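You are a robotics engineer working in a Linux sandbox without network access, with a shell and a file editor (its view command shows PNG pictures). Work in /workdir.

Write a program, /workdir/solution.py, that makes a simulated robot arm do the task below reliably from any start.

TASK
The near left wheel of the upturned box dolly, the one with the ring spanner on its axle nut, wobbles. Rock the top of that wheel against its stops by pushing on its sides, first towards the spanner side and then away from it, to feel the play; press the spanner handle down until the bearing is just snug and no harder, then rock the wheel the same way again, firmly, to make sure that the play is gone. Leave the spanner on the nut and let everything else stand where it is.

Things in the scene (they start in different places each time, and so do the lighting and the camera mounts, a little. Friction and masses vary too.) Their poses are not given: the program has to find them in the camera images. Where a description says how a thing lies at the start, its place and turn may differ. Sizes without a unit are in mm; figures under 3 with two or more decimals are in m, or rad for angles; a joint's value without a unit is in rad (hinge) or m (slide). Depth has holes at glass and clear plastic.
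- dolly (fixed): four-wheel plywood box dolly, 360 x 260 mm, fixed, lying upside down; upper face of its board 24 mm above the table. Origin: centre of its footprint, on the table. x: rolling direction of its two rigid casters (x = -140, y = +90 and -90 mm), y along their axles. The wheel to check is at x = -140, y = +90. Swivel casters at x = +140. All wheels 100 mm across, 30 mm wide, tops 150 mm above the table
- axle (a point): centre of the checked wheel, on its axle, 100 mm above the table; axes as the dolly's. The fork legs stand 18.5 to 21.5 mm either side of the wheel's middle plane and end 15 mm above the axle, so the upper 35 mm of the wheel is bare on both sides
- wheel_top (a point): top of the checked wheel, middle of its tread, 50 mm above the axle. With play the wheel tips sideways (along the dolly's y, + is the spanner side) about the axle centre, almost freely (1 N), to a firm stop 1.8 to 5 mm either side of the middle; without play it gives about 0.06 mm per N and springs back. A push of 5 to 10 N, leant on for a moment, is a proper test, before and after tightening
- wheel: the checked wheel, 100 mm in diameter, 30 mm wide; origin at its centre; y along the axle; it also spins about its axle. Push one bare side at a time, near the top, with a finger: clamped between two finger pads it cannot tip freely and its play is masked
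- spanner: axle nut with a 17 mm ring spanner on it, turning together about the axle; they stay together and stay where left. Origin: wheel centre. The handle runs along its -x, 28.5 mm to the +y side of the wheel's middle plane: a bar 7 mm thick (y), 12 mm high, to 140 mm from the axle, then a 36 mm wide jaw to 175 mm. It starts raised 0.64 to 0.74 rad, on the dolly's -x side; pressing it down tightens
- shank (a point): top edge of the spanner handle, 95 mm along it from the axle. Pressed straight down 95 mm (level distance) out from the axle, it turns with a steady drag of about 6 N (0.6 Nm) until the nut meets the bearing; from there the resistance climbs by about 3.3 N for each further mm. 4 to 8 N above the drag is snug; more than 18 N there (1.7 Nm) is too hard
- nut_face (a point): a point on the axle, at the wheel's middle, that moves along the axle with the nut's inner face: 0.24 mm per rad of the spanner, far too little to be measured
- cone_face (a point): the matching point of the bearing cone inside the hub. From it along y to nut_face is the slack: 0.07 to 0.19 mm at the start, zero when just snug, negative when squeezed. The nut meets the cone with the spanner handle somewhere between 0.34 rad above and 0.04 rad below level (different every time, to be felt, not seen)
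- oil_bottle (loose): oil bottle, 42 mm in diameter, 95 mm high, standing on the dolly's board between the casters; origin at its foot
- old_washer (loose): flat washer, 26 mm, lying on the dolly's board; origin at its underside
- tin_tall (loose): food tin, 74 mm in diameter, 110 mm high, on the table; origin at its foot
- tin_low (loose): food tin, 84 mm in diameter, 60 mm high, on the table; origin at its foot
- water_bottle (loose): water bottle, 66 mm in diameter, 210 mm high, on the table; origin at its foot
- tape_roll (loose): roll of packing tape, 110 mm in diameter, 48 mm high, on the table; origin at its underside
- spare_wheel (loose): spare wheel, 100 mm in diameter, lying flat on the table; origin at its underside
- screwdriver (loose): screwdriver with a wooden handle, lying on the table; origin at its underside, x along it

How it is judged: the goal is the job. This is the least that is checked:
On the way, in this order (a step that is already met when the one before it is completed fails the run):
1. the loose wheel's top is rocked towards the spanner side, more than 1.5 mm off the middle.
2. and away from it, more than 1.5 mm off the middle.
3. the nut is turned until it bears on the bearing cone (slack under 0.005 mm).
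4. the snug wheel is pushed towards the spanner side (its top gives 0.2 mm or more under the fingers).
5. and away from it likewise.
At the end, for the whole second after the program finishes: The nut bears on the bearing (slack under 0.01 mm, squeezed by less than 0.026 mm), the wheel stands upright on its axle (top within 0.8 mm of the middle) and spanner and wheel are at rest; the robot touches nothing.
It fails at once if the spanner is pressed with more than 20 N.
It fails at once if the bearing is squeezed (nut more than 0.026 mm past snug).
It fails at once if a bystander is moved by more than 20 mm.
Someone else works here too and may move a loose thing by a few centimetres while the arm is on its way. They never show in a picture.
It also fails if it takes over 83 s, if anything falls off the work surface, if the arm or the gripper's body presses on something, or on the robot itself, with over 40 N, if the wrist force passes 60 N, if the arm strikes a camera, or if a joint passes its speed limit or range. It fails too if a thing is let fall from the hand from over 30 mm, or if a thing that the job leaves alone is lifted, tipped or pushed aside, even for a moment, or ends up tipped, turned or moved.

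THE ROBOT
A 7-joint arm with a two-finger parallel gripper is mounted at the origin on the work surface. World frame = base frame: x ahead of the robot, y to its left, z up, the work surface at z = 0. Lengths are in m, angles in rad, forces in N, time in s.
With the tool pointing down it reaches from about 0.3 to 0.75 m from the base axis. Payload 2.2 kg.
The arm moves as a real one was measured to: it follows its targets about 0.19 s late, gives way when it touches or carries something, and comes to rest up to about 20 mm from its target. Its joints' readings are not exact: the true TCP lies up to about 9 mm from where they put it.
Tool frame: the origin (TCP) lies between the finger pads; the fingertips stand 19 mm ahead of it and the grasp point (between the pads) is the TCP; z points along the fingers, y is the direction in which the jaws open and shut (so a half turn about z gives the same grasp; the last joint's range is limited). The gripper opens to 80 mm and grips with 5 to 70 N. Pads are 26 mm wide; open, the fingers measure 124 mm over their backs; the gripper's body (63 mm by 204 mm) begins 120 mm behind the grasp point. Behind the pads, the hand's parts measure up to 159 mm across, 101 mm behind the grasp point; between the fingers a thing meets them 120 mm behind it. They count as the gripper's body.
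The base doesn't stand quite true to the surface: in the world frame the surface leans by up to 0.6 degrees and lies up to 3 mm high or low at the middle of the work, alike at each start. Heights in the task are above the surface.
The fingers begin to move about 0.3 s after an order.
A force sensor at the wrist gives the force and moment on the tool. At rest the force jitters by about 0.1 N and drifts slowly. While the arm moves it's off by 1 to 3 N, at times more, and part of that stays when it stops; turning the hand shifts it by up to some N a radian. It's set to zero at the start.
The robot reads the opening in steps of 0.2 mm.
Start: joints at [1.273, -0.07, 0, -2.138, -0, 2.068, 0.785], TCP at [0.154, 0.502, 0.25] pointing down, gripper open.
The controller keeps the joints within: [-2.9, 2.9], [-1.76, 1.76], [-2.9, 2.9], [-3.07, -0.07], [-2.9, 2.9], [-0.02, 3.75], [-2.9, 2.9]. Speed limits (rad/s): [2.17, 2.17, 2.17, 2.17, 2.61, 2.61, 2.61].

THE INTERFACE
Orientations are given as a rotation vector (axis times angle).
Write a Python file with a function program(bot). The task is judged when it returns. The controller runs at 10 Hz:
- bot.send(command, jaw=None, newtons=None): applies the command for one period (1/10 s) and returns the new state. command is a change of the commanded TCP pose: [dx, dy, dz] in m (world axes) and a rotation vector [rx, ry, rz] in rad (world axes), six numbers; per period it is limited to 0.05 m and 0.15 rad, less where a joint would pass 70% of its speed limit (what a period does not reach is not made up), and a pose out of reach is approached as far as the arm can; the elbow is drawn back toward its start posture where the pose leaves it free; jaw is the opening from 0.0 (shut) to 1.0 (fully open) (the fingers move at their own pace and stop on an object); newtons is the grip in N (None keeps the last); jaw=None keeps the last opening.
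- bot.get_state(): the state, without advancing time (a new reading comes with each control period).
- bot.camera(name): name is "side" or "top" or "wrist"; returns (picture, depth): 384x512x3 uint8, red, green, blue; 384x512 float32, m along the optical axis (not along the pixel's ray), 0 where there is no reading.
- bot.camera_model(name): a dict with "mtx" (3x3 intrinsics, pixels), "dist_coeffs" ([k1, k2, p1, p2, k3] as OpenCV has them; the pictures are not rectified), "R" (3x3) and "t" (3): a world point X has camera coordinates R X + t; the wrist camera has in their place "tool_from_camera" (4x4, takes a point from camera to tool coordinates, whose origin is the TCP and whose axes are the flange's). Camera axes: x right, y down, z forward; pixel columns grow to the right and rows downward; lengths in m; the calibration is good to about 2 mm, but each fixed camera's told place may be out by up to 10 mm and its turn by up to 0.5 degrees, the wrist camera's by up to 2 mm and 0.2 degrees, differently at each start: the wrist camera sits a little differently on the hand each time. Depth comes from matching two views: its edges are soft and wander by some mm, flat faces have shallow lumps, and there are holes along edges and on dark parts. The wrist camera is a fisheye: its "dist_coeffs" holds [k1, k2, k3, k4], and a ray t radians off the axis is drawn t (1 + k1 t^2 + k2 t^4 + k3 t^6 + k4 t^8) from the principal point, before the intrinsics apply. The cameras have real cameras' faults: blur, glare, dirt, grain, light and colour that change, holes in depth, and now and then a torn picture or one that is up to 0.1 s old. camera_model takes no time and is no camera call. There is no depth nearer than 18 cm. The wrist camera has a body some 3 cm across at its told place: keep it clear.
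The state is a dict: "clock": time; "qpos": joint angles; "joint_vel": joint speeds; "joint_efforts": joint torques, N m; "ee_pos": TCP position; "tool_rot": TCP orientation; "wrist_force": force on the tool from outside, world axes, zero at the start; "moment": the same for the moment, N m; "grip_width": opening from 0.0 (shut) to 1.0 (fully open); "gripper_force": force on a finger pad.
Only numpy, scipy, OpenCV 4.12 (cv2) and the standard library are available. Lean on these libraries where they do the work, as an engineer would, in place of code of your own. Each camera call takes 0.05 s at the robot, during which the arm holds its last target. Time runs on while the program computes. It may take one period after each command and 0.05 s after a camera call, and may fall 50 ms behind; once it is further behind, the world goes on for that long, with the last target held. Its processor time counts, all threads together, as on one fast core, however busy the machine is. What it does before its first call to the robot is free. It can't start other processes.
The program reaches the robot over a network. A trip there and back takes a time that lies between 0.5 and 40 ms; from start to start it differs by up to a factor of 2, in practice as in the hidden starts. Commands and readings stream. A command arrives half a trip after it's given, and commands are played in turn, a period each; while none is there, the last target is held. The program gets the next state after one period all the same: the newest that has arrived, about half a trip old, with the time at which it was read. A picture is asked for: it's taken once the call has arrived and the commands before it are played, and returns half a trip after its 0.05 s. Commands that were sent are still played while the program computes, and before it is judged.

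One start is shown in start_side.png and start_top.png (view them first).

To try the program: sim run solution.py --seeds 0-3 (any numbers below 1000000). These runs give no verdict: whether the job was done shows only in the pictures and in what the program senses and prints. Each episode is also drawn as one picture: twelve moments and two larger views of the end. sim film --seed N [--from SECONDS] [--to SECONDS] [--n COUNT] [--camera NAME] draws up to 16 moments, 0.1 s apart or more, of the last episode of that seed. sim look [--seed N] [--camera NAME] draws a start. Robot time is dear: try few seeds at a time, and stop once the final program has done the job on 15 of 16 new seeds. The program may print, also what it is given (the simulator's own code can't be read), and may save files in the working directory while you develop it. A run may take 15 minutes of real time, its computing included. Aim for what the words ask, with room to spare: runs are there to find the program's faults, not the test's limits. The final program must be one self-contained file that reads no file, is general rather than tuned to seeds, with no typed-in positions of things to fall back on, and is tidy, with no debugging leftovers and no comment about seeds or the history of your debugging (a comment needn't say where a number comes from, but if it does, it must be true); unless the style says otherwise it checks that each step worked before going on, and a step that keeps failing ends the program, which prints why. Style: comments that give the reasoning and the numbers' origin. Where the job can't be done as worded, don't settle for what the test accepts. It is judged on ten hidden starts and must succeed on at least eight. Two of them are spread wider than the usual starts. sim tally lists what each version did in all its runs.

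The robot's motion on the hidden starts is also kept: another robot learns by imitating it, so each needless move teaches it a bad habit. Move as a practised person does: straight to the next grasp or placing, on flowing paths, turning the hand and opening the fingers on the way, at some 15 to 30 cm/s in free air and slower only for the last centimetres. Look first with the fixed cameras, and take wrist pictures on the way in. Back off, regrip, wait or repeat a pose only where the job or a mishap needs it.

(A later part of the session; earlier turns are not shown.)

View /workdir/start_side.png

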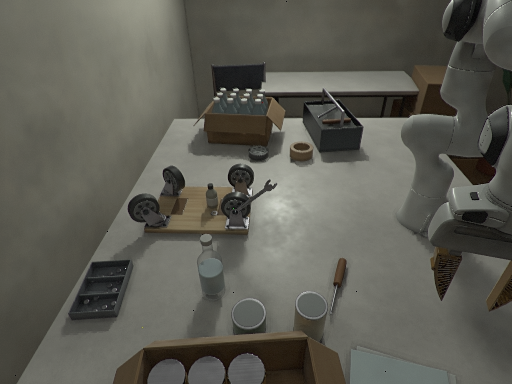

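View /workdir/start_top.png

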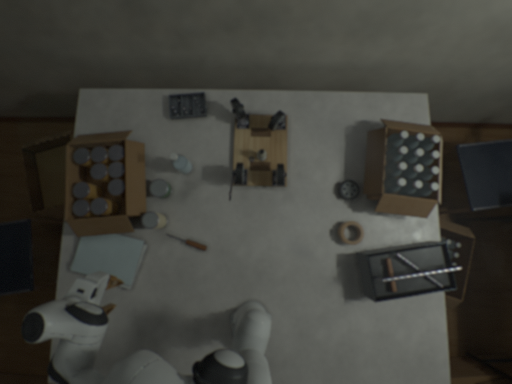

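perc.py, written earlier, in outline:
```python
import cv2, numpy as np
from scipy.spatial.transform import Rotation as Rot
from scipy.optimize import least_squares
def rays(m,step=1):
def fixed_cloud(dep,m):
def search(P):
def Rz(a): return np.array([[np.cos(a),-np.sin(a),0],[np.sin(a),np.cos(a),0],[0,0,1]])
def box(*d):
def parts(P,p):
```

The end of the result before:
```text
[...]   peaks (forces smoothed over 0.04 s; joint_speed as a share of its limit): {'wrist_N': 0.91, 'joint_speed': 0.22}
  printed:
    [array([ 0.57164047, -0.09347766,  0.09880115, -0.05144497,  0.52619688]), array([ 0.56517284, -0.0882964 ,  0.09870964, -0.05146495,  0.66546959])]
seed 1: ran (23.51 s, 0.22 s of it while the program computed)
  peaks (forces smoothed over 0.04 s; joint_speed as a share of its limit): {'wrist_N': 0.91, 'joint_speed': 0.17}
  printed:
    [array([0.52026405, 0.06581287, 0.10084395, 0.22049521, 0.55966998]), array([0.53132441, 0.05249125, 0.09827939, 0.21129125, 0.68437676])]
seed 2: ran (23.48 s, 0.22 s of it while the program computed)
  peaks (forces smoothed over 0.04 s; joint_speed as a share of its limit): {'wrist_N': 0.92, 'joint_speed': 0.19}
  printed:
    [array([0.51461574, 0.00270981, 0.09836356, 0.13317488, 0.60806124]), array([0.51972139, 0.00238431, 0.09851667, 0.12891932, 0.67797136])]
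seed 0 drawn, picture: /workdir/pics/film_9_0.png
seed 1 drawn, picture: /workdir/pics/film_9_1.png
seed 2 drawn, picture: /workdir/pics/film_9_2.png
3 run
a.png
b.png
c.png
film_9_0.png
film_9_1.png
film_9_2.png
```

```bash
cd /workdir; cat > v2.py <<'E'
import pickle,glob,cv2,numpy as np
from perc import *
np.set_printoptions(precision=4,suppress=True,linewidth=200)
D=[pickle.load(open(f,'rb')) for f in sorted(glob.glob('data/e_*.pkl'))]
def wc(dep,m,s):
    P=rays(m)*dep[...,None]; T=m['tool_from_camera']
    return (P@T[:3,:3].T+T[:3,3])@Rot.from_rotvec(s['tool_rot']).as_matrix().T+s['ee_pos']
rows=[]
for d in D:
    print(d['ps'])
    r=[];r2=[]
    for n,a,b,(im,dep) in d['pics']:
        if n!='wrist':continue
        W=wc(dep,d['M'][n],a)
        print(a['clock'],b['clock'],a['ee_pos'],fit(W[dep>0],np.r_[np.mean(d['ps'],0)[:4],.69],(.02,.008,.005)))
        h=cv2.applyColorMap(np.clip((W[...,2]+.02)/.24*255,0,255).astype(np.uint8),cv2.COLORMAP_TURBO); h[dep==0]=0
        sl=np.s_[110:310,130:380]
        r.append(cv2.resize(im[sl][...,::-1],None,fx=2,fy=2));r2.append(cv2.resize(h[sl],None,fx=2,fy=2,interpolation=0))
    rows+=[np.hstack([r[i] for i in (0,1,2,4)]),np.hstack([r2[i] for i in (0,1,2,4)])]
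cv2.imwrite('pics/a.png',np.vstack(rows[:4]))
cv2.imwrite('pics/b.png',np.hstack([cv2.resize(p[3][0][40:240,180:340,::-1],None,fx=4,fy=4,interpolation=cv2.INTER_CUBIC) for p in D[1]['pics'] if p[0]=='side']))
for c,y,s in D[1]['log']:
    R=Rot.from_rotvec(s['tool_rot'])*(Rot.from_euler('z',y)*Rot.from_euler('x',np.pi)).inv()
    print('%.2f'%s['clock'],(c*1e3).round(1),((s['ee_pos']-c)*1e3).round(1),R.as_rotvec().round(3),s['wrist_force'].round(1),round(s['grip_width'],2))
E
python3 v2.py
```

View /workdir/pics/a.png

View /workdir/pics/b.png

View /workdir/pics/film_9_1.png

```text
[array([ 0.5716, -0.0935,  0.0988, -0.0514,  0.5262]), array([ 0.5652, -0.0883,  0.0987, -0.0515,  0.6655])]
4.7417 4.8083 [ 0.5655 -0.0442  0.2916] (array([ 0.5629, -0.1079,  0.1033, -0.0628,  0.9341]), 1279, np.float64(0.0010674148747740544))
6.4083 6.475 [ 0.564  -0.0931  0.2546] (array([ 0.5627, -0.1069,  0.102 , -0.0611,  0.6728]), 1748, np.float64(0.0010945819882160488))
8.075 8.1417 [ 0.5644 -0.0926  0.2149] (array([ 0.5633, -0.1055,  0.1018, -0.0588,  0.6724]), 2270, np.float64(0.0010350727882606284))
9.7417 9.8 [ 0.5644 -0.0919  0.1854] (array([ 0.5635, -0.1047,  0.1015, -0.0567,  0.7673]), 2673, np.float64(0.001050615109388718))
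22.0583 22.125 [ 0.5697 -0.0906  0.2086] (array([ 0.5618, -0.105 ,  0.1027, -0.0517,  1.8278]), 1766, np.float64(0.0008941657023041477))
[array([0.5203, 0.0658, 0.1008, 0.2205, 0.5597]), array([0.5313, 0.0525, 0.0983, 0.2113, 0.6844])]
4.7417 4.8083 [0.5231 0.1045 0.2921] (array([0.5309, 0.041 , 0.1023, 0.1949, 0.6616]), 1202, np.float64(0.001113392492657181))
6.4083 6.475 [0.5225 0.0551 0.2558] (array([0.5317, 0.0417, 0.1009, 0.1926, 0.7814]), 1709, np.float64(0.0012026623055045663))
8.075 8.1417 [0.5223 0.0552 0.2155] (array([0.5319, 0.0436, 0.1006, 0.193 , 0.692 ]), 2186, np.float64(0.0010486354409426888))
9.7417 9.8083 [0.5222 0.0553 0.1859] (array([0.5321, 0.0446, 0.1004, 0.1955, 0.6901]), 2623, np.float64(0.0009433697192003723))
22.0667 22.1333 [0.527  0.0569 0.2088] (array([0.5304, 0.0437, 0.1013, 0.2001, 1.3807]), 1802, np.float64(0.0009716557455844914))
[array([0.5146, 0.0027, 0.0984, 0.1332, 0.6081]), array([0.5197, 0.0024, 0.0985, 0.1289, 0.678 ])]
4.7417 4.8083 [0.5118 0.0481 0.2926] (array([ 0.507 , -0.0118,  0.1044,  0.1051,  0.6766]), 1183, np.float64(0.001244101861157601))
6.4083 6.4667 [ 0.5132 -0.001   0.2561] (array([ 0.5079, -0.0107,  0.1023,  0.1056,  0.7098]), 1729, np.float64(0.001229017771214494))
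8.0667 8.1333 [ 0.5132 -0.0009  0.2156] (array([ 0.5081, -0.0089,  0.1018,  0.1056,  0.711 ]), 2220, np.float64(0.0010941555011612753))
9.7333 9.8 [ 0.5131 -0.0008  0.1859] (array([ 0.5082, -0.0082,  0.1016,  0.1075,  0.7098]), 2688, np.float64(0.0009959147590826046))
22.0583 22.125 [0.5181 0.0002 0.2088] (array([ 0.5059, -0.009 ,  0.1034,  0.1142,  2.6652]), 1667, np.float64(0.0008524866327559097))
0.44 [156.  499.8 252.1] [-2.4  0.6 -7. ] [-0.01   0.003  0.   ] [-0.1 -0.1 -0. ] 1.0
0.54 [161.2 493.9 257.8] [ -7.5   6.5 -12.6] [-0.01   0.003 -0.   ] [-0.2  0.3  0.2] 1.0
0.64 [168.6 485.5 265.8] [-13.3  14.3 -20.5] [-0.009  0.003 -0.003] [-0.5  0.4 -0.6] 1.0
0.74 [177. 476. 275.] [-17.1  21.1 -27.7] [-0.01   0.004 -0.009] [-0.7  1.1 -1.5] 1.0
0.84 [185.4 466.5 284.2] [-18.   24.5 -31.1] [-0.011  0.005 -0.012] [-0.5  0.6 -0.3] 1.0
0.94 [192.8 458.1 292.2] [-16.   24.5 -30. ] [-0.011  0.007 -0.015] [-0.5  0.9 -0.5] 1.0
1.04 [198.  452.2 297.9] [-12.   21.3 -25.1] [-0.009  0.009 -0.017] [-0.1 -0.4  1.3] 1.0
1.14 [200. 450. 300.] [ -6.4  15.3 -17.3] [-0.006  0.011 -0.018] [-0.4 -0.1 -0.5] 1.0
1.24 [201.2 448.7 300. ] [-2.8 10.6 -9.7] [-0.003  0.011 -0.015] [ 0.3 -0.4  0.4] 1.0
1.34 [204.7 445.  300. ] [-4.3 11.2 -5.8] [-0.     0.011 -0.005] [ 0.5 -0.2  1.1] 1.0
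1.44 [210.4 439.1 300. ] [-9.  15.3 -5.4] [-0.001  0.011  0.011] [0.3 0.5 0.1] 1.0
1.54 [218.  431.1 300. ] [-14.1  20.3  -6.6] [-0.003  0.012  0.029] [-0.4  0.7  0.3] 1.0
1.64 [227.5 421.3 300. ] [-17.8  25.   -7.9] [-0.006  0.013  0.047] [-1.2  1.8 -0.5] 1.0
1.74 [238.5 409.8 300. ] [-20.1  29.   -8.6] [-0.007  0.014  0.062] [-1.2  0.8 -0.7] 1.0
1.84 [250.9 396.7 300. ] [-21.7  32.3  -8.6] [-0.007  0.014  0.076] [-0.2  0.8  1.7] 1.0
1.94 [264.6 382.4 300. ] [-23.   34.9  -8.3] [-0.006  0.015  0.089] [ 1.4  1.7 -0.6] 1.0
2.04 [279.3 367.  300. ] [-24.3  37.   -8. ] [-0.005  0.015  0.1  ] [-0.8  0.7  0.3] 1.0
2.14 [295.  350.6 300. ] [-25.5  38.5  -7.7] [-0.004  0.015  0.109] [-0.1  2.1 -0.4] 1.0
2.24 [311.3 333.5 300. ] [-26.7  39.6  -7.5] [-0.004  0.015  0.115] [ 1.5  1.2 -0.7] 1.0
2.34 [328.2 315.8 300. ] [-27.7  40.3  -7.4] [-0.003  0.014  0.12 ] [-0.3  1.   0.5] 1.0
2.44 [345.5 297.8 300. ] [-28.5  40.6  -7.3] [-0.002  0.014  0.123] [-1.  -0.6  0.1] 1.0
2.54 [362.9 279.6 300. ] [-29.1  40.4  -7.3] [-0.001  0.014  0.125] [-0.6  0.7  0.2] 1.0
2.64 [380.3 261.3 300. ] [-29.7  39.8  -7.3] [0.    0.014 0.126] [0.5 0.4 0.8] 1.0
2.74 [397.6 243.3 300. ] [-30.9  38.2  -7.8] [0.001 0.015 0.126] [-0.7 -0.5  2.2] 1.0
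2.84 [414.5 225.6 300. ] [-33.2  35.7  -8.4] [0.002 0.017 0.125] [ 0.4 -0.4 -0. ] 1.0
2.94 [430.8 208.5 300. ] [-35.9  32.9  -8.4] [0.005 0.017 0.123] [-1.3 -0.8  0.6] 1.0
3.04 [446.5 192.2 300. ] [-37.6  30.6  -7.5] [0.009 0.017 0.119] [-0.8 -1.3 -0.6] 1.0
3.14 [461.2 176.7 300. ] [-37.9  28.4  -6.6] [0.011 0.015 0.115] [-0.7 -0.3  0.5] 1.0
3.24 [474.9 162.4 300. ] [-36.9  25.9  -6.1] [0.01  0.012 0.109] [-0.5  0.5 -1.5] 1.0
3.34 [487.3 149.4 300. ] [-35.1  23.   -6.2] [0.007 0.011 0.103] [-1.6 -0.5 -0.8] 1.0
3.44 [498.3 137.9 300. ] [-32.4  19.6  -6.4] [0.001 0.008 0.096] [-0.1 -0.8  1.7] 1.0
3.54 [507.7 128.  300. ] [-29.1  15.6  -6.7] [-0.005  0.006  0.087] [-2.  -0.5 -1.1] 1.0
3.64 [515.4 120.1 300. ] [-25.3  11.7  -7. ] [-0.009  0.004  0.077] [ 0.3 -0.6 -1.6] 1.0
3.74 [521.  114.1 300. ] [-21.1   8.   -7.2] [-0.011  0.003  0.065] [ 0.3 -0.  -0. ] 1.0
3.84 [524.6 110.4 300. ] [-16.4   4.1  -7.5] [-0.012  0.002  0.052] [-0.8  0.2 -0.3] 1.0
3.94 [525.8 109.2 300. ] [-11.1  -0.6  -7.9] [-0.012  0.002  0.037] [-1.2 -0.5 -1.4] 1.0
4.04 [525.8 109.2 300. ] [-6.4 -4.6 -8.2] [-0.012  0.001  0.025] [-0.7  0.3 -0.1] 1.0
4.14 [525.8 109.2 300. ] [-3.9 -6.2 -8.5] [-0.012  0.001  0.019] [-0.3  0.1  0.1] 1.0
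4.24 [525.8 109.2 300. ] [-3.  -5.9 -8.5] [-0.013  0.001  0.017] [-0.7 -0.  -0.2] 1.0
4.34 [525.8 109.2 300. ] [-2.7 -5.1 -8.4] [-0.013  0.     0.017] [-0.8  0.1  0. ] 1.0
4.44 [525.8 109.2 300. ] [-2.8 -4.6 -8.2] [-0.013 -0.     0.017] [-1.   0.  -0.1] 1.0
4.54 [525.8 109.2 300. ] [-2.8 -4.5 -8. ] [-0.013 -0.     0.017] [-1.   0.  -0.2] 1.0
4.64 [525.8 109.2 300. ] [-2.7 -4.6 -8. ] [-0.013 -0.001  0.016] [-0.9 -0.1 -0.1] 1.0
4.74 [525.8 109.2 300. ] [-2.7 -4.7 -7.9] [-0.013 -0.001  0.015] [-0.8 -0.1 -0.1] 1.0
4.91 [525.8 107.  298.3] [-2.7 -2.6 -6.2] [-0.014 -0.001  0.014] [-1.1  0.1 -0.1] 1.0
5.01 [525.8 101.3 293.8] [-2.6  2.6 -1.8] [-0.014 -0.001  0.013] [-1.3  0.2  0.1] 1.0
5.11 [525.8  93.3 287.3] [-2.3  8.6  3.7] [-0.015  0.001  0.01 ] [-0.8  0.5  0.4] 1.0
5.21 [525.8  84.2 280. ] [-1.8 13.   8.8] [-0.017  0.005  0.001] [-0.5  0.7  0.4] 1.0
5.31 [525.8  75.  272.7] [-2.4 14.5 11.4] [-0.02   0.013 -0.007] [-1.3  0.4  0.4] 1.0
5.41 [525.8  67.  266.2] [-2.5 13.3 11.2] [-0.021  0.018 -0.01 ] [-1.3 -0.3 -0.7] 1.0
5.51 [525.8  61.3 261.7] [-2.5  9.4  8.3] [-0.021  0.021 -0.012] [-0.6 -0.1  0.2] 1.0
5.61 [525.8  59.2 260. ] [-2.6  3.1  3.2] [-0.022  0.023 -0.013] [-0.9  0.3 -0.5] 1.0
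5.71 [525.8  59.2 260. ] [-3.  -2.9 -1.7] [-0.022  0.024 -0.014] [-1.1 -0.6 -1.2] 1.0
5.81 [525.8  59.2 260. ] [-3.3 -5.6 -4. ] [-0.022  0.025 -0.013] [-1.1 -0.6 -0.3] 1.0
5.91 [525.8  59.2 260. ] [-3.4 -5.6 -4.4] [-0.022  0.024 -0.013] [-1.1  0.1 -0.2] 1.0
6.01 [525.8  59.2 260. ] [-3.3 -4.7 -4.3] [-0.023  0.024 -0.011] [-1.1  0.1  0.2] 1.0
6.11 [525.8  59.2 260. ] [-3.3 -4.  -4.3] [-0.023  0.023 -0.01 ] [-1.   0.3  0.1] 1.0
6.21 [525.8  59.2 260. ] [-3.3 -3.9 -4.2] [-0.023  0.023 -0.01 ] [-0.9  0.1  0.2] 1.0
6.31 [525.8  59.2 260. ] [-3.3 -4.  -4.2] [-0.023  0.023 -0.01 ] [-0.9  0.   0.1] 1.0
6.41 [525.8  59.2 260. ] [-3.3 -4.1 -4.2] [-0.023  0.023 -0.01 ] [-1.1  0.   0.1] 1.0
6.58 [525.8  59.2 258.3] [-3.3 -4.2 -2.4] [-0.023  0.023 -0.011] [-1.2  0.2  0.2] 1.0
6.67 [525.8  59.2 253.8] [-3.3 -4.1  2. ] [-0.023  0.023 -0.011] [-1.  -0.1  0.2] 1.0
6.78 [525.8  59.2 247.3] [-3.3 -4.   7.1] [-0.022  0.022 -0.011] [-1.1  0.2  0.3] 1.0
6.88 [525.8  59.2 240. ] [-3.4 -3.9 11.1] [-0.022  0.021 -0.011] [-0.4  0.2  0.5] 1.0
6.97 [525.8  59.2 232.7] [-3.5 -3.9 12.6] [-0.021  0.02  -0.01 ] [-1.3  0.5  0.6] 1.0
7.08 [525.8  59.2 226.2] [-3.6 -3.9 11.6] [-0.021  0.021 -0.01 ] [-0.8  0.1  0.9] 1.0
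7.17 [525.8  59.2 221.7] [-3.7 -3.9  8.4] [-0.022  0.022 -0.01 ] [-1.4  0.5 -0.4] 1.0
7.28 [525.8  59.2 220. ] [-3.8 -4.   3.2] [-0.022  0.023 -0.01 ] [-0.7 -0.7 -0.6] 1.0
7.38 [525.8  59.2 220. ] [-3.9 -4.  -1.8] [-0.023  0.024 -0.01 ] [-1.2 -0.2 -0.1] 1.0
7.47 [525.8  59.2 220. ] [-3.9 -4.1 -4.2] [-0.023  0.024 -0.01 ] [-0.9  0.   0.1] 1.0
7.58 [525.8  59.2 220. ] [-3.8 -4.1 -4.6] [-0.023  0.024 -0.01 ] [-1.   0.   0.3] 1.0
7.67 [525.8  59.2 220. ] [-3.6 -4.  -4.5] [-0.022  0.024 -0.01 ] [-0.9 -0.   0.1] 1.0
7.78 [525.8  59.2 220. ] [-3.5 -4.  -4.5] [-0.022  0.023 -0.01 ] [-0.8  0.1  0.2] 1.0
7.88 [525.8  59.2 220. ] [-3.5 -4.  -4.5] [-0.022  0.023 -0.01 ] [-0.8  0.1  0.1] 1.0
7.97 [525.8  59.2 220. ] [-3.5 -4.  -4.5] [-0.022  0.023 -0.01 ] [-0.8  0.   0.1] 1.0
8.07 [525.8  59.2 220. ] [-3.5 -4.  -4.5] [-0.022  0.023 -0.01 ] [-0.9  0.1  0.2] 1.0
8.24 [525.8  59.2 218.7] [-3.5 -4.  -3.2] [-0.022  0.023 -0.01 ] [-1.   0.   0.2] 1.0
8.34 [525.8  59.2 215.3] [-3.4 -4.   0.2] [-0.022  0.023 -0.01 ] [-0.7 -0.1  0.3] 1.0
8.44 [525.8  59.2 210.5] [-3.4 -3.9  4.4] [-0.022  0.022 -0.01 ] [-1.   0.2  0.2] 1.0
8.54 [525.8  59.2 205. ] [-3.5 -3.8  7.6] [-0.021  0.021 -0.01 ] [-1.1  0.4  0.1] 1.0
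8.64 [525.8  59.2 199.5] [-3.6 -3.8  8.9] [-0.021  0.021 -0.01 ] [-1.2  0.2  0.5] 1.0
8.74 [525.8  59.2 194.7] [-3.8 -3.8  8.2] [-0.021  0.021 -0.01 ] [-0.7 -0.3 -0.3] 1.0
8.84 [525.8  59.2 191.3] [-3.9 -3.9  5.7] [-0.021  0.022 -0.01 ] [-0.6 -0.6  0.3] 1.0
8.94 [525.8  59.2 190. ] [-4.  -3.9  1.7] [-0.022  0.022 -0.009] [-1.3  0.1 -0.6] 1.0
9.04 [525.8  59.2 190. ] [-4.  -3.9 -2.1] [-0.022  0.023 -0.009] [-0.6 -0.2 -0.6] 1.0
9.14 [525.8  59.2 190. ] [-3.9 -4.  -3.9] [-0.022  0.024 -0.009] [-0.7  0.   0. ] 1.0
9.24 [525.8  59.2 190. ] [-3.8 -4.  -4.2] [-0.022  0.024 -0.009] [-0.8 -0.   0.3] 1.0
9.34 [525.8  59.2 190. ] [-3.7 -3.9 -4.2] [-0.022  0.023 -0.01 ] [-0.9 -0.1  0.2] 1.0
9.44 [525.8  59.2 190. ] [-3.6 -3.9 -4.1] [-0.022  0.023 -0.01 ] [-0.9 -0.   0.2] 1.0
9.54 [525.8  59.2 190. ] [-3.6 -3.9 -4.1] [-0.022  0.023 -0.01 ] [-0.7  0.   0.1] 1.0
9.64 [525.8  59.2 190. ] [-3.6 -3.9 -4.1] [-0.022  0.023 -0.01 ] [-0.7 -0.1  0.1] 1.0
9.74 [525.8  59.2 190. ] [-3.6 -3.9 -4.1] [-0.022  0.023 -0.01 ] [-0.7 -0.1  0.5] 1.0
9.97 [525.8  60.  190. ] [-3.6 -4.7 -4.1] [-0.021  0.023 -0.01 ] [-0.8 -0.1  0.2] 1.0
10.07 [525.8  60.8 190. ] [-3.6 -5.4 -4.1] [-0.021  0.023 -0.009] [-0.7 -0.   0.2] 1.0
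10.17 [525.8  61.6 190. ] [-3.7 -5.6 -4.1] [-0.021  0.023 -0.008] [-0.8 -0.   0.7] 1.0
10.27 [525.8  62.4 190. ] [-3.7 -5.6 -4.1] [-0.021  0.023 -0.007] [-0.4 -0.3  0.3] 1.0
10.37 [525.8  63.2 190. ] [-3.8 -5.5 -4.1] [-0.021  0.023 -0.006] [-0.7 -0.2  0.2] 1.0
10.47 [525.8  64.  190. ] [-3.9 -5.5 -4.1] [-0.021  0.023 -0.004] [-0.6 -0.1  0.2] 1.0
10.57 [525.8  64.8 190. ] [-4.  -5.5 -4.1] [-0.02   0.023 -0.003] [-0.7  0.1 -0.1] 1.0
10.67 [525.8  65.6 190. ] [-4.  -5.6 -4.1] [-0.02   0.023 -0.002] [-0.8  0.1  0.2] 1.0
10.77 [525.8  66.4 190. ] [-4.1 -5.7 -4.1] [-0.02   0.023 -0.001] [-0.7 -0.  -0.1] 1.0
10.87 [525.8  67.2 190. ] [-4.2 -5.7 -4.1] [-0.02   0.023  0.   ] [-0.9  0.1  0.1] 1.0
10.97 [525.8  68.  190. ] [-4.3 -5.8 -4.1] [-0.019  0.023  0.002] [-0.6  0.1  0.3] 1.0
11.07 [525.8  68.8 190. ] [-4.3 -5.8 -4.1] [-0.019  0.023  0.003] [-0.8  0.1  0.2] 1.0
11.17 [525.8  69.6 190. ] [-4.4 -5.9 -4.1] [-0.019  0.023  0.004] [-0.5 -0.2 -0. ] 1.0
11.27 [525.8  70.4 190. ] [-4.5 -5.9 -4.1] [-0.019  0.023  0.005] [-0.6 -0.1 -0.1] 1.0
11.37 [525.8  71.2 190. ] [-4.6 -5.9 -4.1] [-0.019  0.023  0.006] [-0.4 -0.   0.1] 1.0
11.47 [525.8  72.  190. ] [-4.6 -6.  -4.1] [-0.018  0.023  0.008] [-0.3 -0.2 -0.2] 1.0
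11.57 [525.8  72.8 190. ] [-4.7 -6.  -4.1] [-0.018  0.022  0.009] [-0.7 -0.2 -0.2] 1.0
11.67 [525.8  73.6 190. ] [-4.8 -6.1 -4.1] [-0.018  0.022  0.01 ] [-0.8 -0.5 -0.2] 1.0
11.77 [525.8  74.4 190. ] [-4.9 -6.2 -4.1] [-0.018  0.022  0.011] [-0.6 -0.1 -0. ] 1.0
11.87 [525.8  75.2 190. ] [-5.  -6.2 -4.1] [-0.018  0.022  0.012] [-0.9 -0.2  0. ] 1.0
11.97 [525.8  75.2 190. ] [-5.  -5.5 -4.1] [-0.017  0.022  0.014] [-0.5 -0.5  0. ] 1.0
12.07 [525.8  75.2 190. ] [-5.1 -4.9 -4.1] [-0.017  0.022  0.015] [-0.6 -0.4 -0.1] 1.0
12.17 [525.8  75.2 190. ] [-5.1 -4.7 -4.1] [-0.017  0.022  0.015] [-0.7 -0.3 -0. ] 1.0
12.27 [525.8  75.2 190. ] [-5.1 -4.7 -4.1] [-0.017  0.022  0.015] [-0.6 -0.2 -0.2] 1.0
12.37 [525.8  75.2 190. ] [-5.1 -4.8 -4.1] [-0.017  0.022  0.015] [-0.7 -0.3 -0. ] 1.0
12.47 [525.8  74.4 190. ] [-5.1 -4.  -4.1] [-0.017  0.022  0.015] [-0.7 -0.3  0.2] 1.0
12.57 [525.8  73.6 190. ] [-5.1 -3.4 -4.1] [-0.017  0.022  0.014] [-0.6 -0.2  0.2] 1.0
12.67 [525.8  72.8 190. ] [-5.  -3.1 -4.1] [-0.017  0.022  0.013] [-0.8 -0.1  0.5] 1.0
12.77 [525.8  72.  190. ] [-4.9 -3.  -4.1] [-0.017  0.022  0.012] [-1.1 -0.3  0.5] 1.0
12.87 [525.8  71.2 190. ] [-4.8 -2.9 -4.1] [-0.017  0.022  0.011] [-0.7 -0.   0. ] 1.0
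12.97 [525.8  70.4 190. ] [-4.7 -2.8 -4.1] [-0.017  0.022  0.009] [-0.7  0.1  0.3] 1.0
13.07 [525.8  69.6 190. ] [-4.7 -2.7 -4.1] [-0.017  0.022  0.008] [-0.7 -0.1  0.2] 1.0
13.17 [525.8  68.8 190. ] [-4.6 -2.6 -4.1] [-0.017  0.022  0.007] [-0.9  0.3  0.4] 1.0
13.27 [525.8  68.  190. ] [-4.5 -2.4 -4.1] [-0.017  0.022  0.005] [-0.6  0.4  0.1] 1.0
13.37 [525.8  67.2 190. ] [-4.4 -2.3 -4.1] [-0.017  0.022  0.004] [-0.6  0.2  0.4] 1.0
13.47 [525.8  66.4 190. ] [-4.3 -2.2 -4.1] [-0.017  0.022  0.003] [-0.7 -0.1  0.4] 1.0
13.57 [525.8  65.6 190. ] [-4.2 -2.  -4.1] [-0.017  0.022  0.002] [-0.7  0.   0.4] 1.0
13.67 [525.8  64.8 190. ] [-4.2 -1.9 -4.1] [-0.017  0.022  0.   ] [-0.4  0.2  0.1] 1.0
13.77 [525.8  64.  190. ] [-4.1 -1.8 -4.1] [-0.017  0.022 -0.001] [-0.5  0.2 -0.1] 1.0
13.87 [525.8  63.2 190. ] [-4.  -1.7 -4.1] [-0.017  0.022 -0.002] [-0.5  0.4 -0.2] 1.0
13.97 [525.8  62.4 190. ] [-3.9 -1.6 -4.1] [-0.017  0.022 -0.004] [-0.9  0.3 -0.3] 1.0
14.07 [525.8  61.6 190. ] [-3.8 -1.5 -4.1] [-0.017  0.022 -0.005] [-0.8  0.   0.2] 1.0
14.17 [525.8  60.8 190. ] [-3.8 -1.3 -4.1] [-0.017  0.022 -0.006] [-0.5  0.1  0.5] 1.0
14.27 [525.8  60.  190. ] [-3.7 -1.2 -4.1] [-0.017  0.022 -0.008] [-0.7  0.1  0.2] 1.0
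14.37 [525.8  59.2 190. ] [-3.6 -1.1 -4.1] [-0.017  0.022 -0.009] [-1.   0.1  0.1] 1.0
14.47 [525.8  59.2 190. ] [-3.5 -1.8 -4.1] [-0.017  0.022 -0.01 ] [-1.   0.6 -0.3] 1.0
14.57 [525.8  59.2 190. ] [-3.5 -2.4 -4.1] [-0.017  0.022 -0.01 ] [-1.2  0.2 -0.1] 1.0
14.67 [525.8  59.2 190. ] [-3.4 -2.7 -4.1] [-0.017  0.022 -0.011] [-0.7  0.2 -0. ] 1.0
14.77 [525.8  59.2 190. ] [-3.4 -2.8 -4.1] [-0.017  0.022 -0.011] [-0.7  0.3 -0. ] 1.0
14.87 [525.8  59.2 190. ] [-3.4 -2.8 -4.1] [-0.017  0.023 -0.011] [-0.9  0.3 -0.1] 1.0
14.97 [525.8  59.2 190.8] [-3.4 -2.8 -4.9] [-0.017  0.023 -0.011] [-0.8  0.3 -0.1] 1.0
15.07 [525.8  59.2 191.6] [-3.4 -2.8 -5.7] [-0.017  0.023 -0.011] [-0.8  0.3  0. ] 1.0
15.17 [525.8  59.2 192.4] [-3.4 -2.9 -6.5] [-0.017  0.023 -0.011] [-0.9  0.2 -0. ] 1.0
15.27 [525.8  59.2 193.2] [-3.4 -2.9 -7.3] [-0.017  0.023 -0.011] [-1.   0.3  0.1] 1.0
15.37 [525.8  59.2 194. ] [-3.4 -2.9 -8.1] [-0.017  0.023 -0.011] [-0.8  0.1  0. ] 1.0
15.47 [525.8  59.2 194.8] [-3.4 -2.9 -8.9] [-0.017  0.023 -0.011] [-0.8  0.1 -0. ] 1.0
15.57 [525.8  59.2 195.6] [-3.4 -2.9 -9.7] [-0.017  0.023 -0.011] [-0.9  0.2 -0.2] 1.0
15.67 [525.8  59.2 196.4] [ -3.4  -2.9 -10.5] [-0.017  0.023 -0.011] [-0.9  0.1 -0.1] 1.0
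15.77 [525.8  59.2 197.2] [ -3.4  -2.9 -11.3] [-0.017  0.023 -0.011] [-0.7  0.2 -0.1] 1.0
15.87 [525.8  59.2 198. ] [ -3.4  -2.9 -12.1] [-0.017  0.023 -0.011] [-0.8  0.  -0.2] 1.0
15.97 [525.8  59.2 198.8] [ -3.3  -2.9 -12.7] [-0.017  0.022 -0.011] [-1.   0.2 -0. ] 1.0
16.07 [525.8  59.2 199.6] [ -3.   -2.9 -13.1] [-0.017  0.021 -0.011] [-1.2 -0.1 -0.3] 1.0
16.17 [525.8  59.2 200.4] [ -2.7  -2.8 -13.2] [-0.016  0.02  -0.011] [-0.9  0.3  0.1] 1.0
16.27 [525.8  59.2 201.2] [ -2.3  -2.8 -13.2] [-0.016  0.018 -0.011] [-1.   0.4 -0.1] 1.0
16.37 [525.8  59.2 202. ] [ -1.9  -2.7 -13.2] [-0.016  0.017 -0.011] [-1.  -0.1 -0. ] 1.0
16.47 [525.8  59.2 202.8] [ -1.6  -2.7 -13.3] [-0.016  0.015 -0.011] [-0.9  0.  -0.2] 1.0
16.57 [525.8  59.2 203.6] [ -1.3  -2.6 -13.4] [-0.016  0.014 -0.011] [-1.2  0.  -0.1] 1.0
16.67 [525.8  59.2 204.4] [ -0.9  -2.6 -13.5] [-0.015  0.013 -0.011] [-1.  -0.1  0.1] 1.0
16.77 [525.8  59.2 205.2] [ -0.6  -2.5 -13.6] [-0.015  0.011 -0.011] [-1.  -0.1  0.2] 1.0
16.87 [525.8  59.2 206. ] [ -0.2  -2.5 -13.7] [-0.015  0.01  -0.011] [-0.8  0.  -0.1] 1.0
16.97 [525.8  59.2 206. ] [  0.1  -2.4 -13. ] [-0.015  0.008 -0.011] [-1.  -0.2  0.4] 1.0
17.07 [525.8  59.2 206. ] [  0.4  -2.4 -12.4] [-0.015  0.007 -0.011] [-1.2 -0.  -0.1] 1.0
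17.17 [525.8  59.2 206. ] [  0.4  -2.4 -12.1] [-0.015  0.007 -0.011] [-1.  -0.1  0.1] 1.0
17.27 [525.8  59.2 206. ] [  0.5  -2.4 -12.1] [-0.015  0.007 -0.011] [-0.9  0.1 -0. ] 1.0
17.37 [525.8  59.2 206. ] [  0.5  -2.4 -12.1] [-0.015  0.007 -0.011] [-0.8 -0.  -0.1] 1.0
17.47 [525.8  59.2 205.2] [  0.5  -2.4 -11.3] [-0.015  0.007 -0.011] [-1.   0.1  0. ] 1.0
17.57 [525.8  59.2 204.4] [  0.4  -2.4 -10.5] [-0.015  0.007 -0.011] [-1.   0.1  0.1] 1.0
17.67 [525.8  59.2 203.6] [ 0.5 -2.4 -9.7] [-0.015  0.007 -0.011] [-1.   0.1  0. ] 1.0
17.77 [525.8  59.2 202.8] [ 0.4 -2.4 -8.9] [-0.015  0.007 -0.011] [-1.  0.  0.] 1.0
17.87 [525.8  59.2 202. ] [ 0.5 -2.4 -8.1] [-0.015  0.007 -0.011] [-0.9  0.2  0.1] 1.0
17.97 [525.8  59.2 201.2] [ 0.5 -2.4 -7.3] [-0.015  0.007 -0.011] [-0.9  0.2  0.1] 1.0
18.07 [525.8  59.2 200.4] [ 0.5 -2.4 -6.5] [-0.015  0.007 -0.011] [-1.   0.2  0.1] 1.0
18.17 [525.8  59.2 199.6] [ 0.4 -2.4 -5.7] [-0.015  0.007 -0.011] [-1.   0.1  0.1] 1.0
18.27 [525.8  59.2 198.8] [ 0.5 -2.4 -4.9] [-0.015  0.007 -0.011] [-0.9  0.1  0. ] 1.0
18.37 [525.8  59.2 198. ] [ 0.5 -2.4 -4.1] [-0.015  0.007 -0.011] [-0.8  0.1  0.2] 1.0
18.47 [525.8  59.2 197.2] [ 0.4 -2.4 -3.3] [-0.015  0.007 -0.011] [-1.   0.   0.3] 1.0
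18.57 [525.8  59.2 196.4] [ 0.2 -2.4 -2.8] [-0.015  0.007 -0.011] [-1.2  0.   0.3] 1.0
18.67 [525.8  59.2 195.6] [-0.3 -2.5 -2.5] [-0.015  0.008 -0.011] [-0.7 -0.1  0. ] 1.0
18.77 [525.8  59.2 194.8] [-0.7 -2.5 -2.3] [-0.015  0.01  -0.011] [-0.8  0.2  0.2] 1.0
18.87 [525.8  59.2 194. ] [-1.2 -2.6 -2.2] [-0.015  0.011 -0.011] [-0.7 -0.2  0.4] 1.0
18.97 [525.8  59.2 193.2] [-1.5 -2.6 -2.1] [-0.015  0.013 -0.011] [-0.8 -0.2  0. ] 1.0
19.07 [525.8  59.2 192.4] [-1.9 -2.7 -2. ] [-0.016  0.014 -0.011] [-0.8 -0.4 -0. ] 1.0
19.17 [525.8  59.2 191.6] [-2.2 -2.7 -2. ] [-0.016  0.015 -0.011] [-1.  -0.6  0.2] 1.0
19.27 [525.8  59.2 190.8] [-2.5 -2.8 -1.9] [-0.016  0.017 -0.011] [-0.6 -0.4 -0. ] 1.0
19.37 [525.8  59.2 190. ] [-2.9 -2.8 -1.8] [-0.016  0.018 -0.011] [-0.6 -0.4  0. ] 1.0
19.47 [525.8  59.2 190. ] [-3.2 -2.9 -2.5] [-0.016  0.02  -0.011] [-0.8 -0.3  0.1] 1.0
19.57 [525.8  59.2 190. ] [-3.4 -2.9 -3. ] [-0.016  0.021 -0.011] [-0.6 -0.2 -0. ] 1.0
19.67 [525.8  59.2 190. ] [-3.5 -2.9 -3.3] [-0.016  0.021 -0.011] [-0.9 -0.2  0. ] 1.0
19.77 [525.8  59.2 190. ] [-3.5 -2.9 -3.3] [-0.016  0.021 -0.011] [-0.8 -0.2 -0.1] 1.0
19.87 [525.8  59.2 190. ] [-3.5 -2.9 -3.3] [-0.016  0.021 -0.011] [-0.7 -0.1  0. ] 1.0
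19.97 [525.8  59.2 191.3] [-3.5 -2.9 -4.6] [-0.016  0.021 -0.011] [-0.7  0.   0.1] 1.0
20.07 [525.8  59.2 194.7] [-3.5 -2.9 -8. ] [-0.016  0.021 -0.011] [-0.9 -0.2  0.2] 1.0
20.17 [525.8  59.2 199.5] [ -3.5  -2.9 -12.8] [-0.016  0.021 -0.011] [-0.9 -0.1 -0.1] 1.0
20.27 [525.8  59.2 205. ] [ -3.4  -2.9 -18.2] [-0.016  0.021 -0.011] [-0.6  0.1 -0.3] 0.94
20.37 [525.8  59.2 210.5] [ -2.3  -2.7 -22.3] [-0.016  0.018 -0.011] [-0.9 -0.3 -0.2] 0.82
20.47 [525.8  59.2 215.3] [ -0.1  -2.5 -23.5] [-0.015  0.011 -0.011] [-0.3 -0.3 -0.8] 0.7
20.57 [525.8  59.2 218.7] [  1.2  -2.3 -21.9] [-0.015  0.007 -0.011] [-0.8 -0.4 -0. ] 0.58
20.67 [525.8  59.2 220. ] [  1.6  -2.3 -18. ] [-0.014  0.004 -0.011] [-1.1 -0.2  0.3] 0.45
20.77 [525.8  59.2 220. ] [  1.7  -2.3 -13.8] [-0.014  0.003 -0.011] [-0.9 -0.2  0.3] 0.33
20.87 [525.8  59.2 220. ] [  1.6  -2.3 -11.6] [-0.014  0.002 -0.011] [-1.  -0.5  0. ] 0.21
20.97 [525.8  59.2 220. ] [  1.4  -2.3 -11.2] [-0.014  0.002 -0.011] [-0.7 -0.  -0.1] 0.08
21.07 [525.8  59.2 220. ] [  1.3  -2.3 -11.2] [-0.014  0.002 -0.011] [-0.8  0.  -0.1] 0.01
21.17 [525.8  59.2 220. ] [  1.3  -2.3 -11.2] [-0.014  0.003 -0.011] [-0.8 -0.  -0.1] 0.0
21.27 [525.8  59.2 220. ] [  1.3  -2.3 -11.2] [-0.014  0.003 -0.011] [-0.6 -0.2 -0.2] 0.0
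21.37 [525.8  59.2 220. ] [  1.2  -2.3 -11.2] [-0.014  0.003 -0.011] [-0.6 -0.1 -0.2] 0.0
21.47 [525.8  59.2 220. ] [  1.2  -2.3 -11.2] [-0.014  0.003 -0.011] [-0.8 -0.1 -0.2] 0.0
21.57 [525.8  59.2 220. ] [  1.2  -2.3 -11.2] [-0.014  0.003 -0.011] [-0.9 -0.2 -0.2] 0.0
21.67 [525.8  59.2 220. ] [  1.2  -2.3 -11.2] [-0.014  0.003 -0.011] [-0.9 -0.1 -0.1] 0.0
21.77 [525.8  59.2 220. ] [  1.2  -2.3 -11.2] [-0.014  0.003 -0.011] [-0.8 -0.1 -0.1] 0.0
21.87 [525.8  59.2 220. ] [  1.2  -2.3 -11.2] [-0.014  0.003 -0.011] [-0.8 -0.3 -0. ] 0.0
21.97 [525.8  59.2 220. ] [  1.2  -2.3 -11.2] [-0.014  0.003 -0.011] [-0.8 -0.  -0.1] 0.0
22.07 [525.8  59.2 220. ] [  1.2  -2.3 -11.2] [-0.014  0.003 -0.011] [-0.6 -0.  -0.1] 0.0
```

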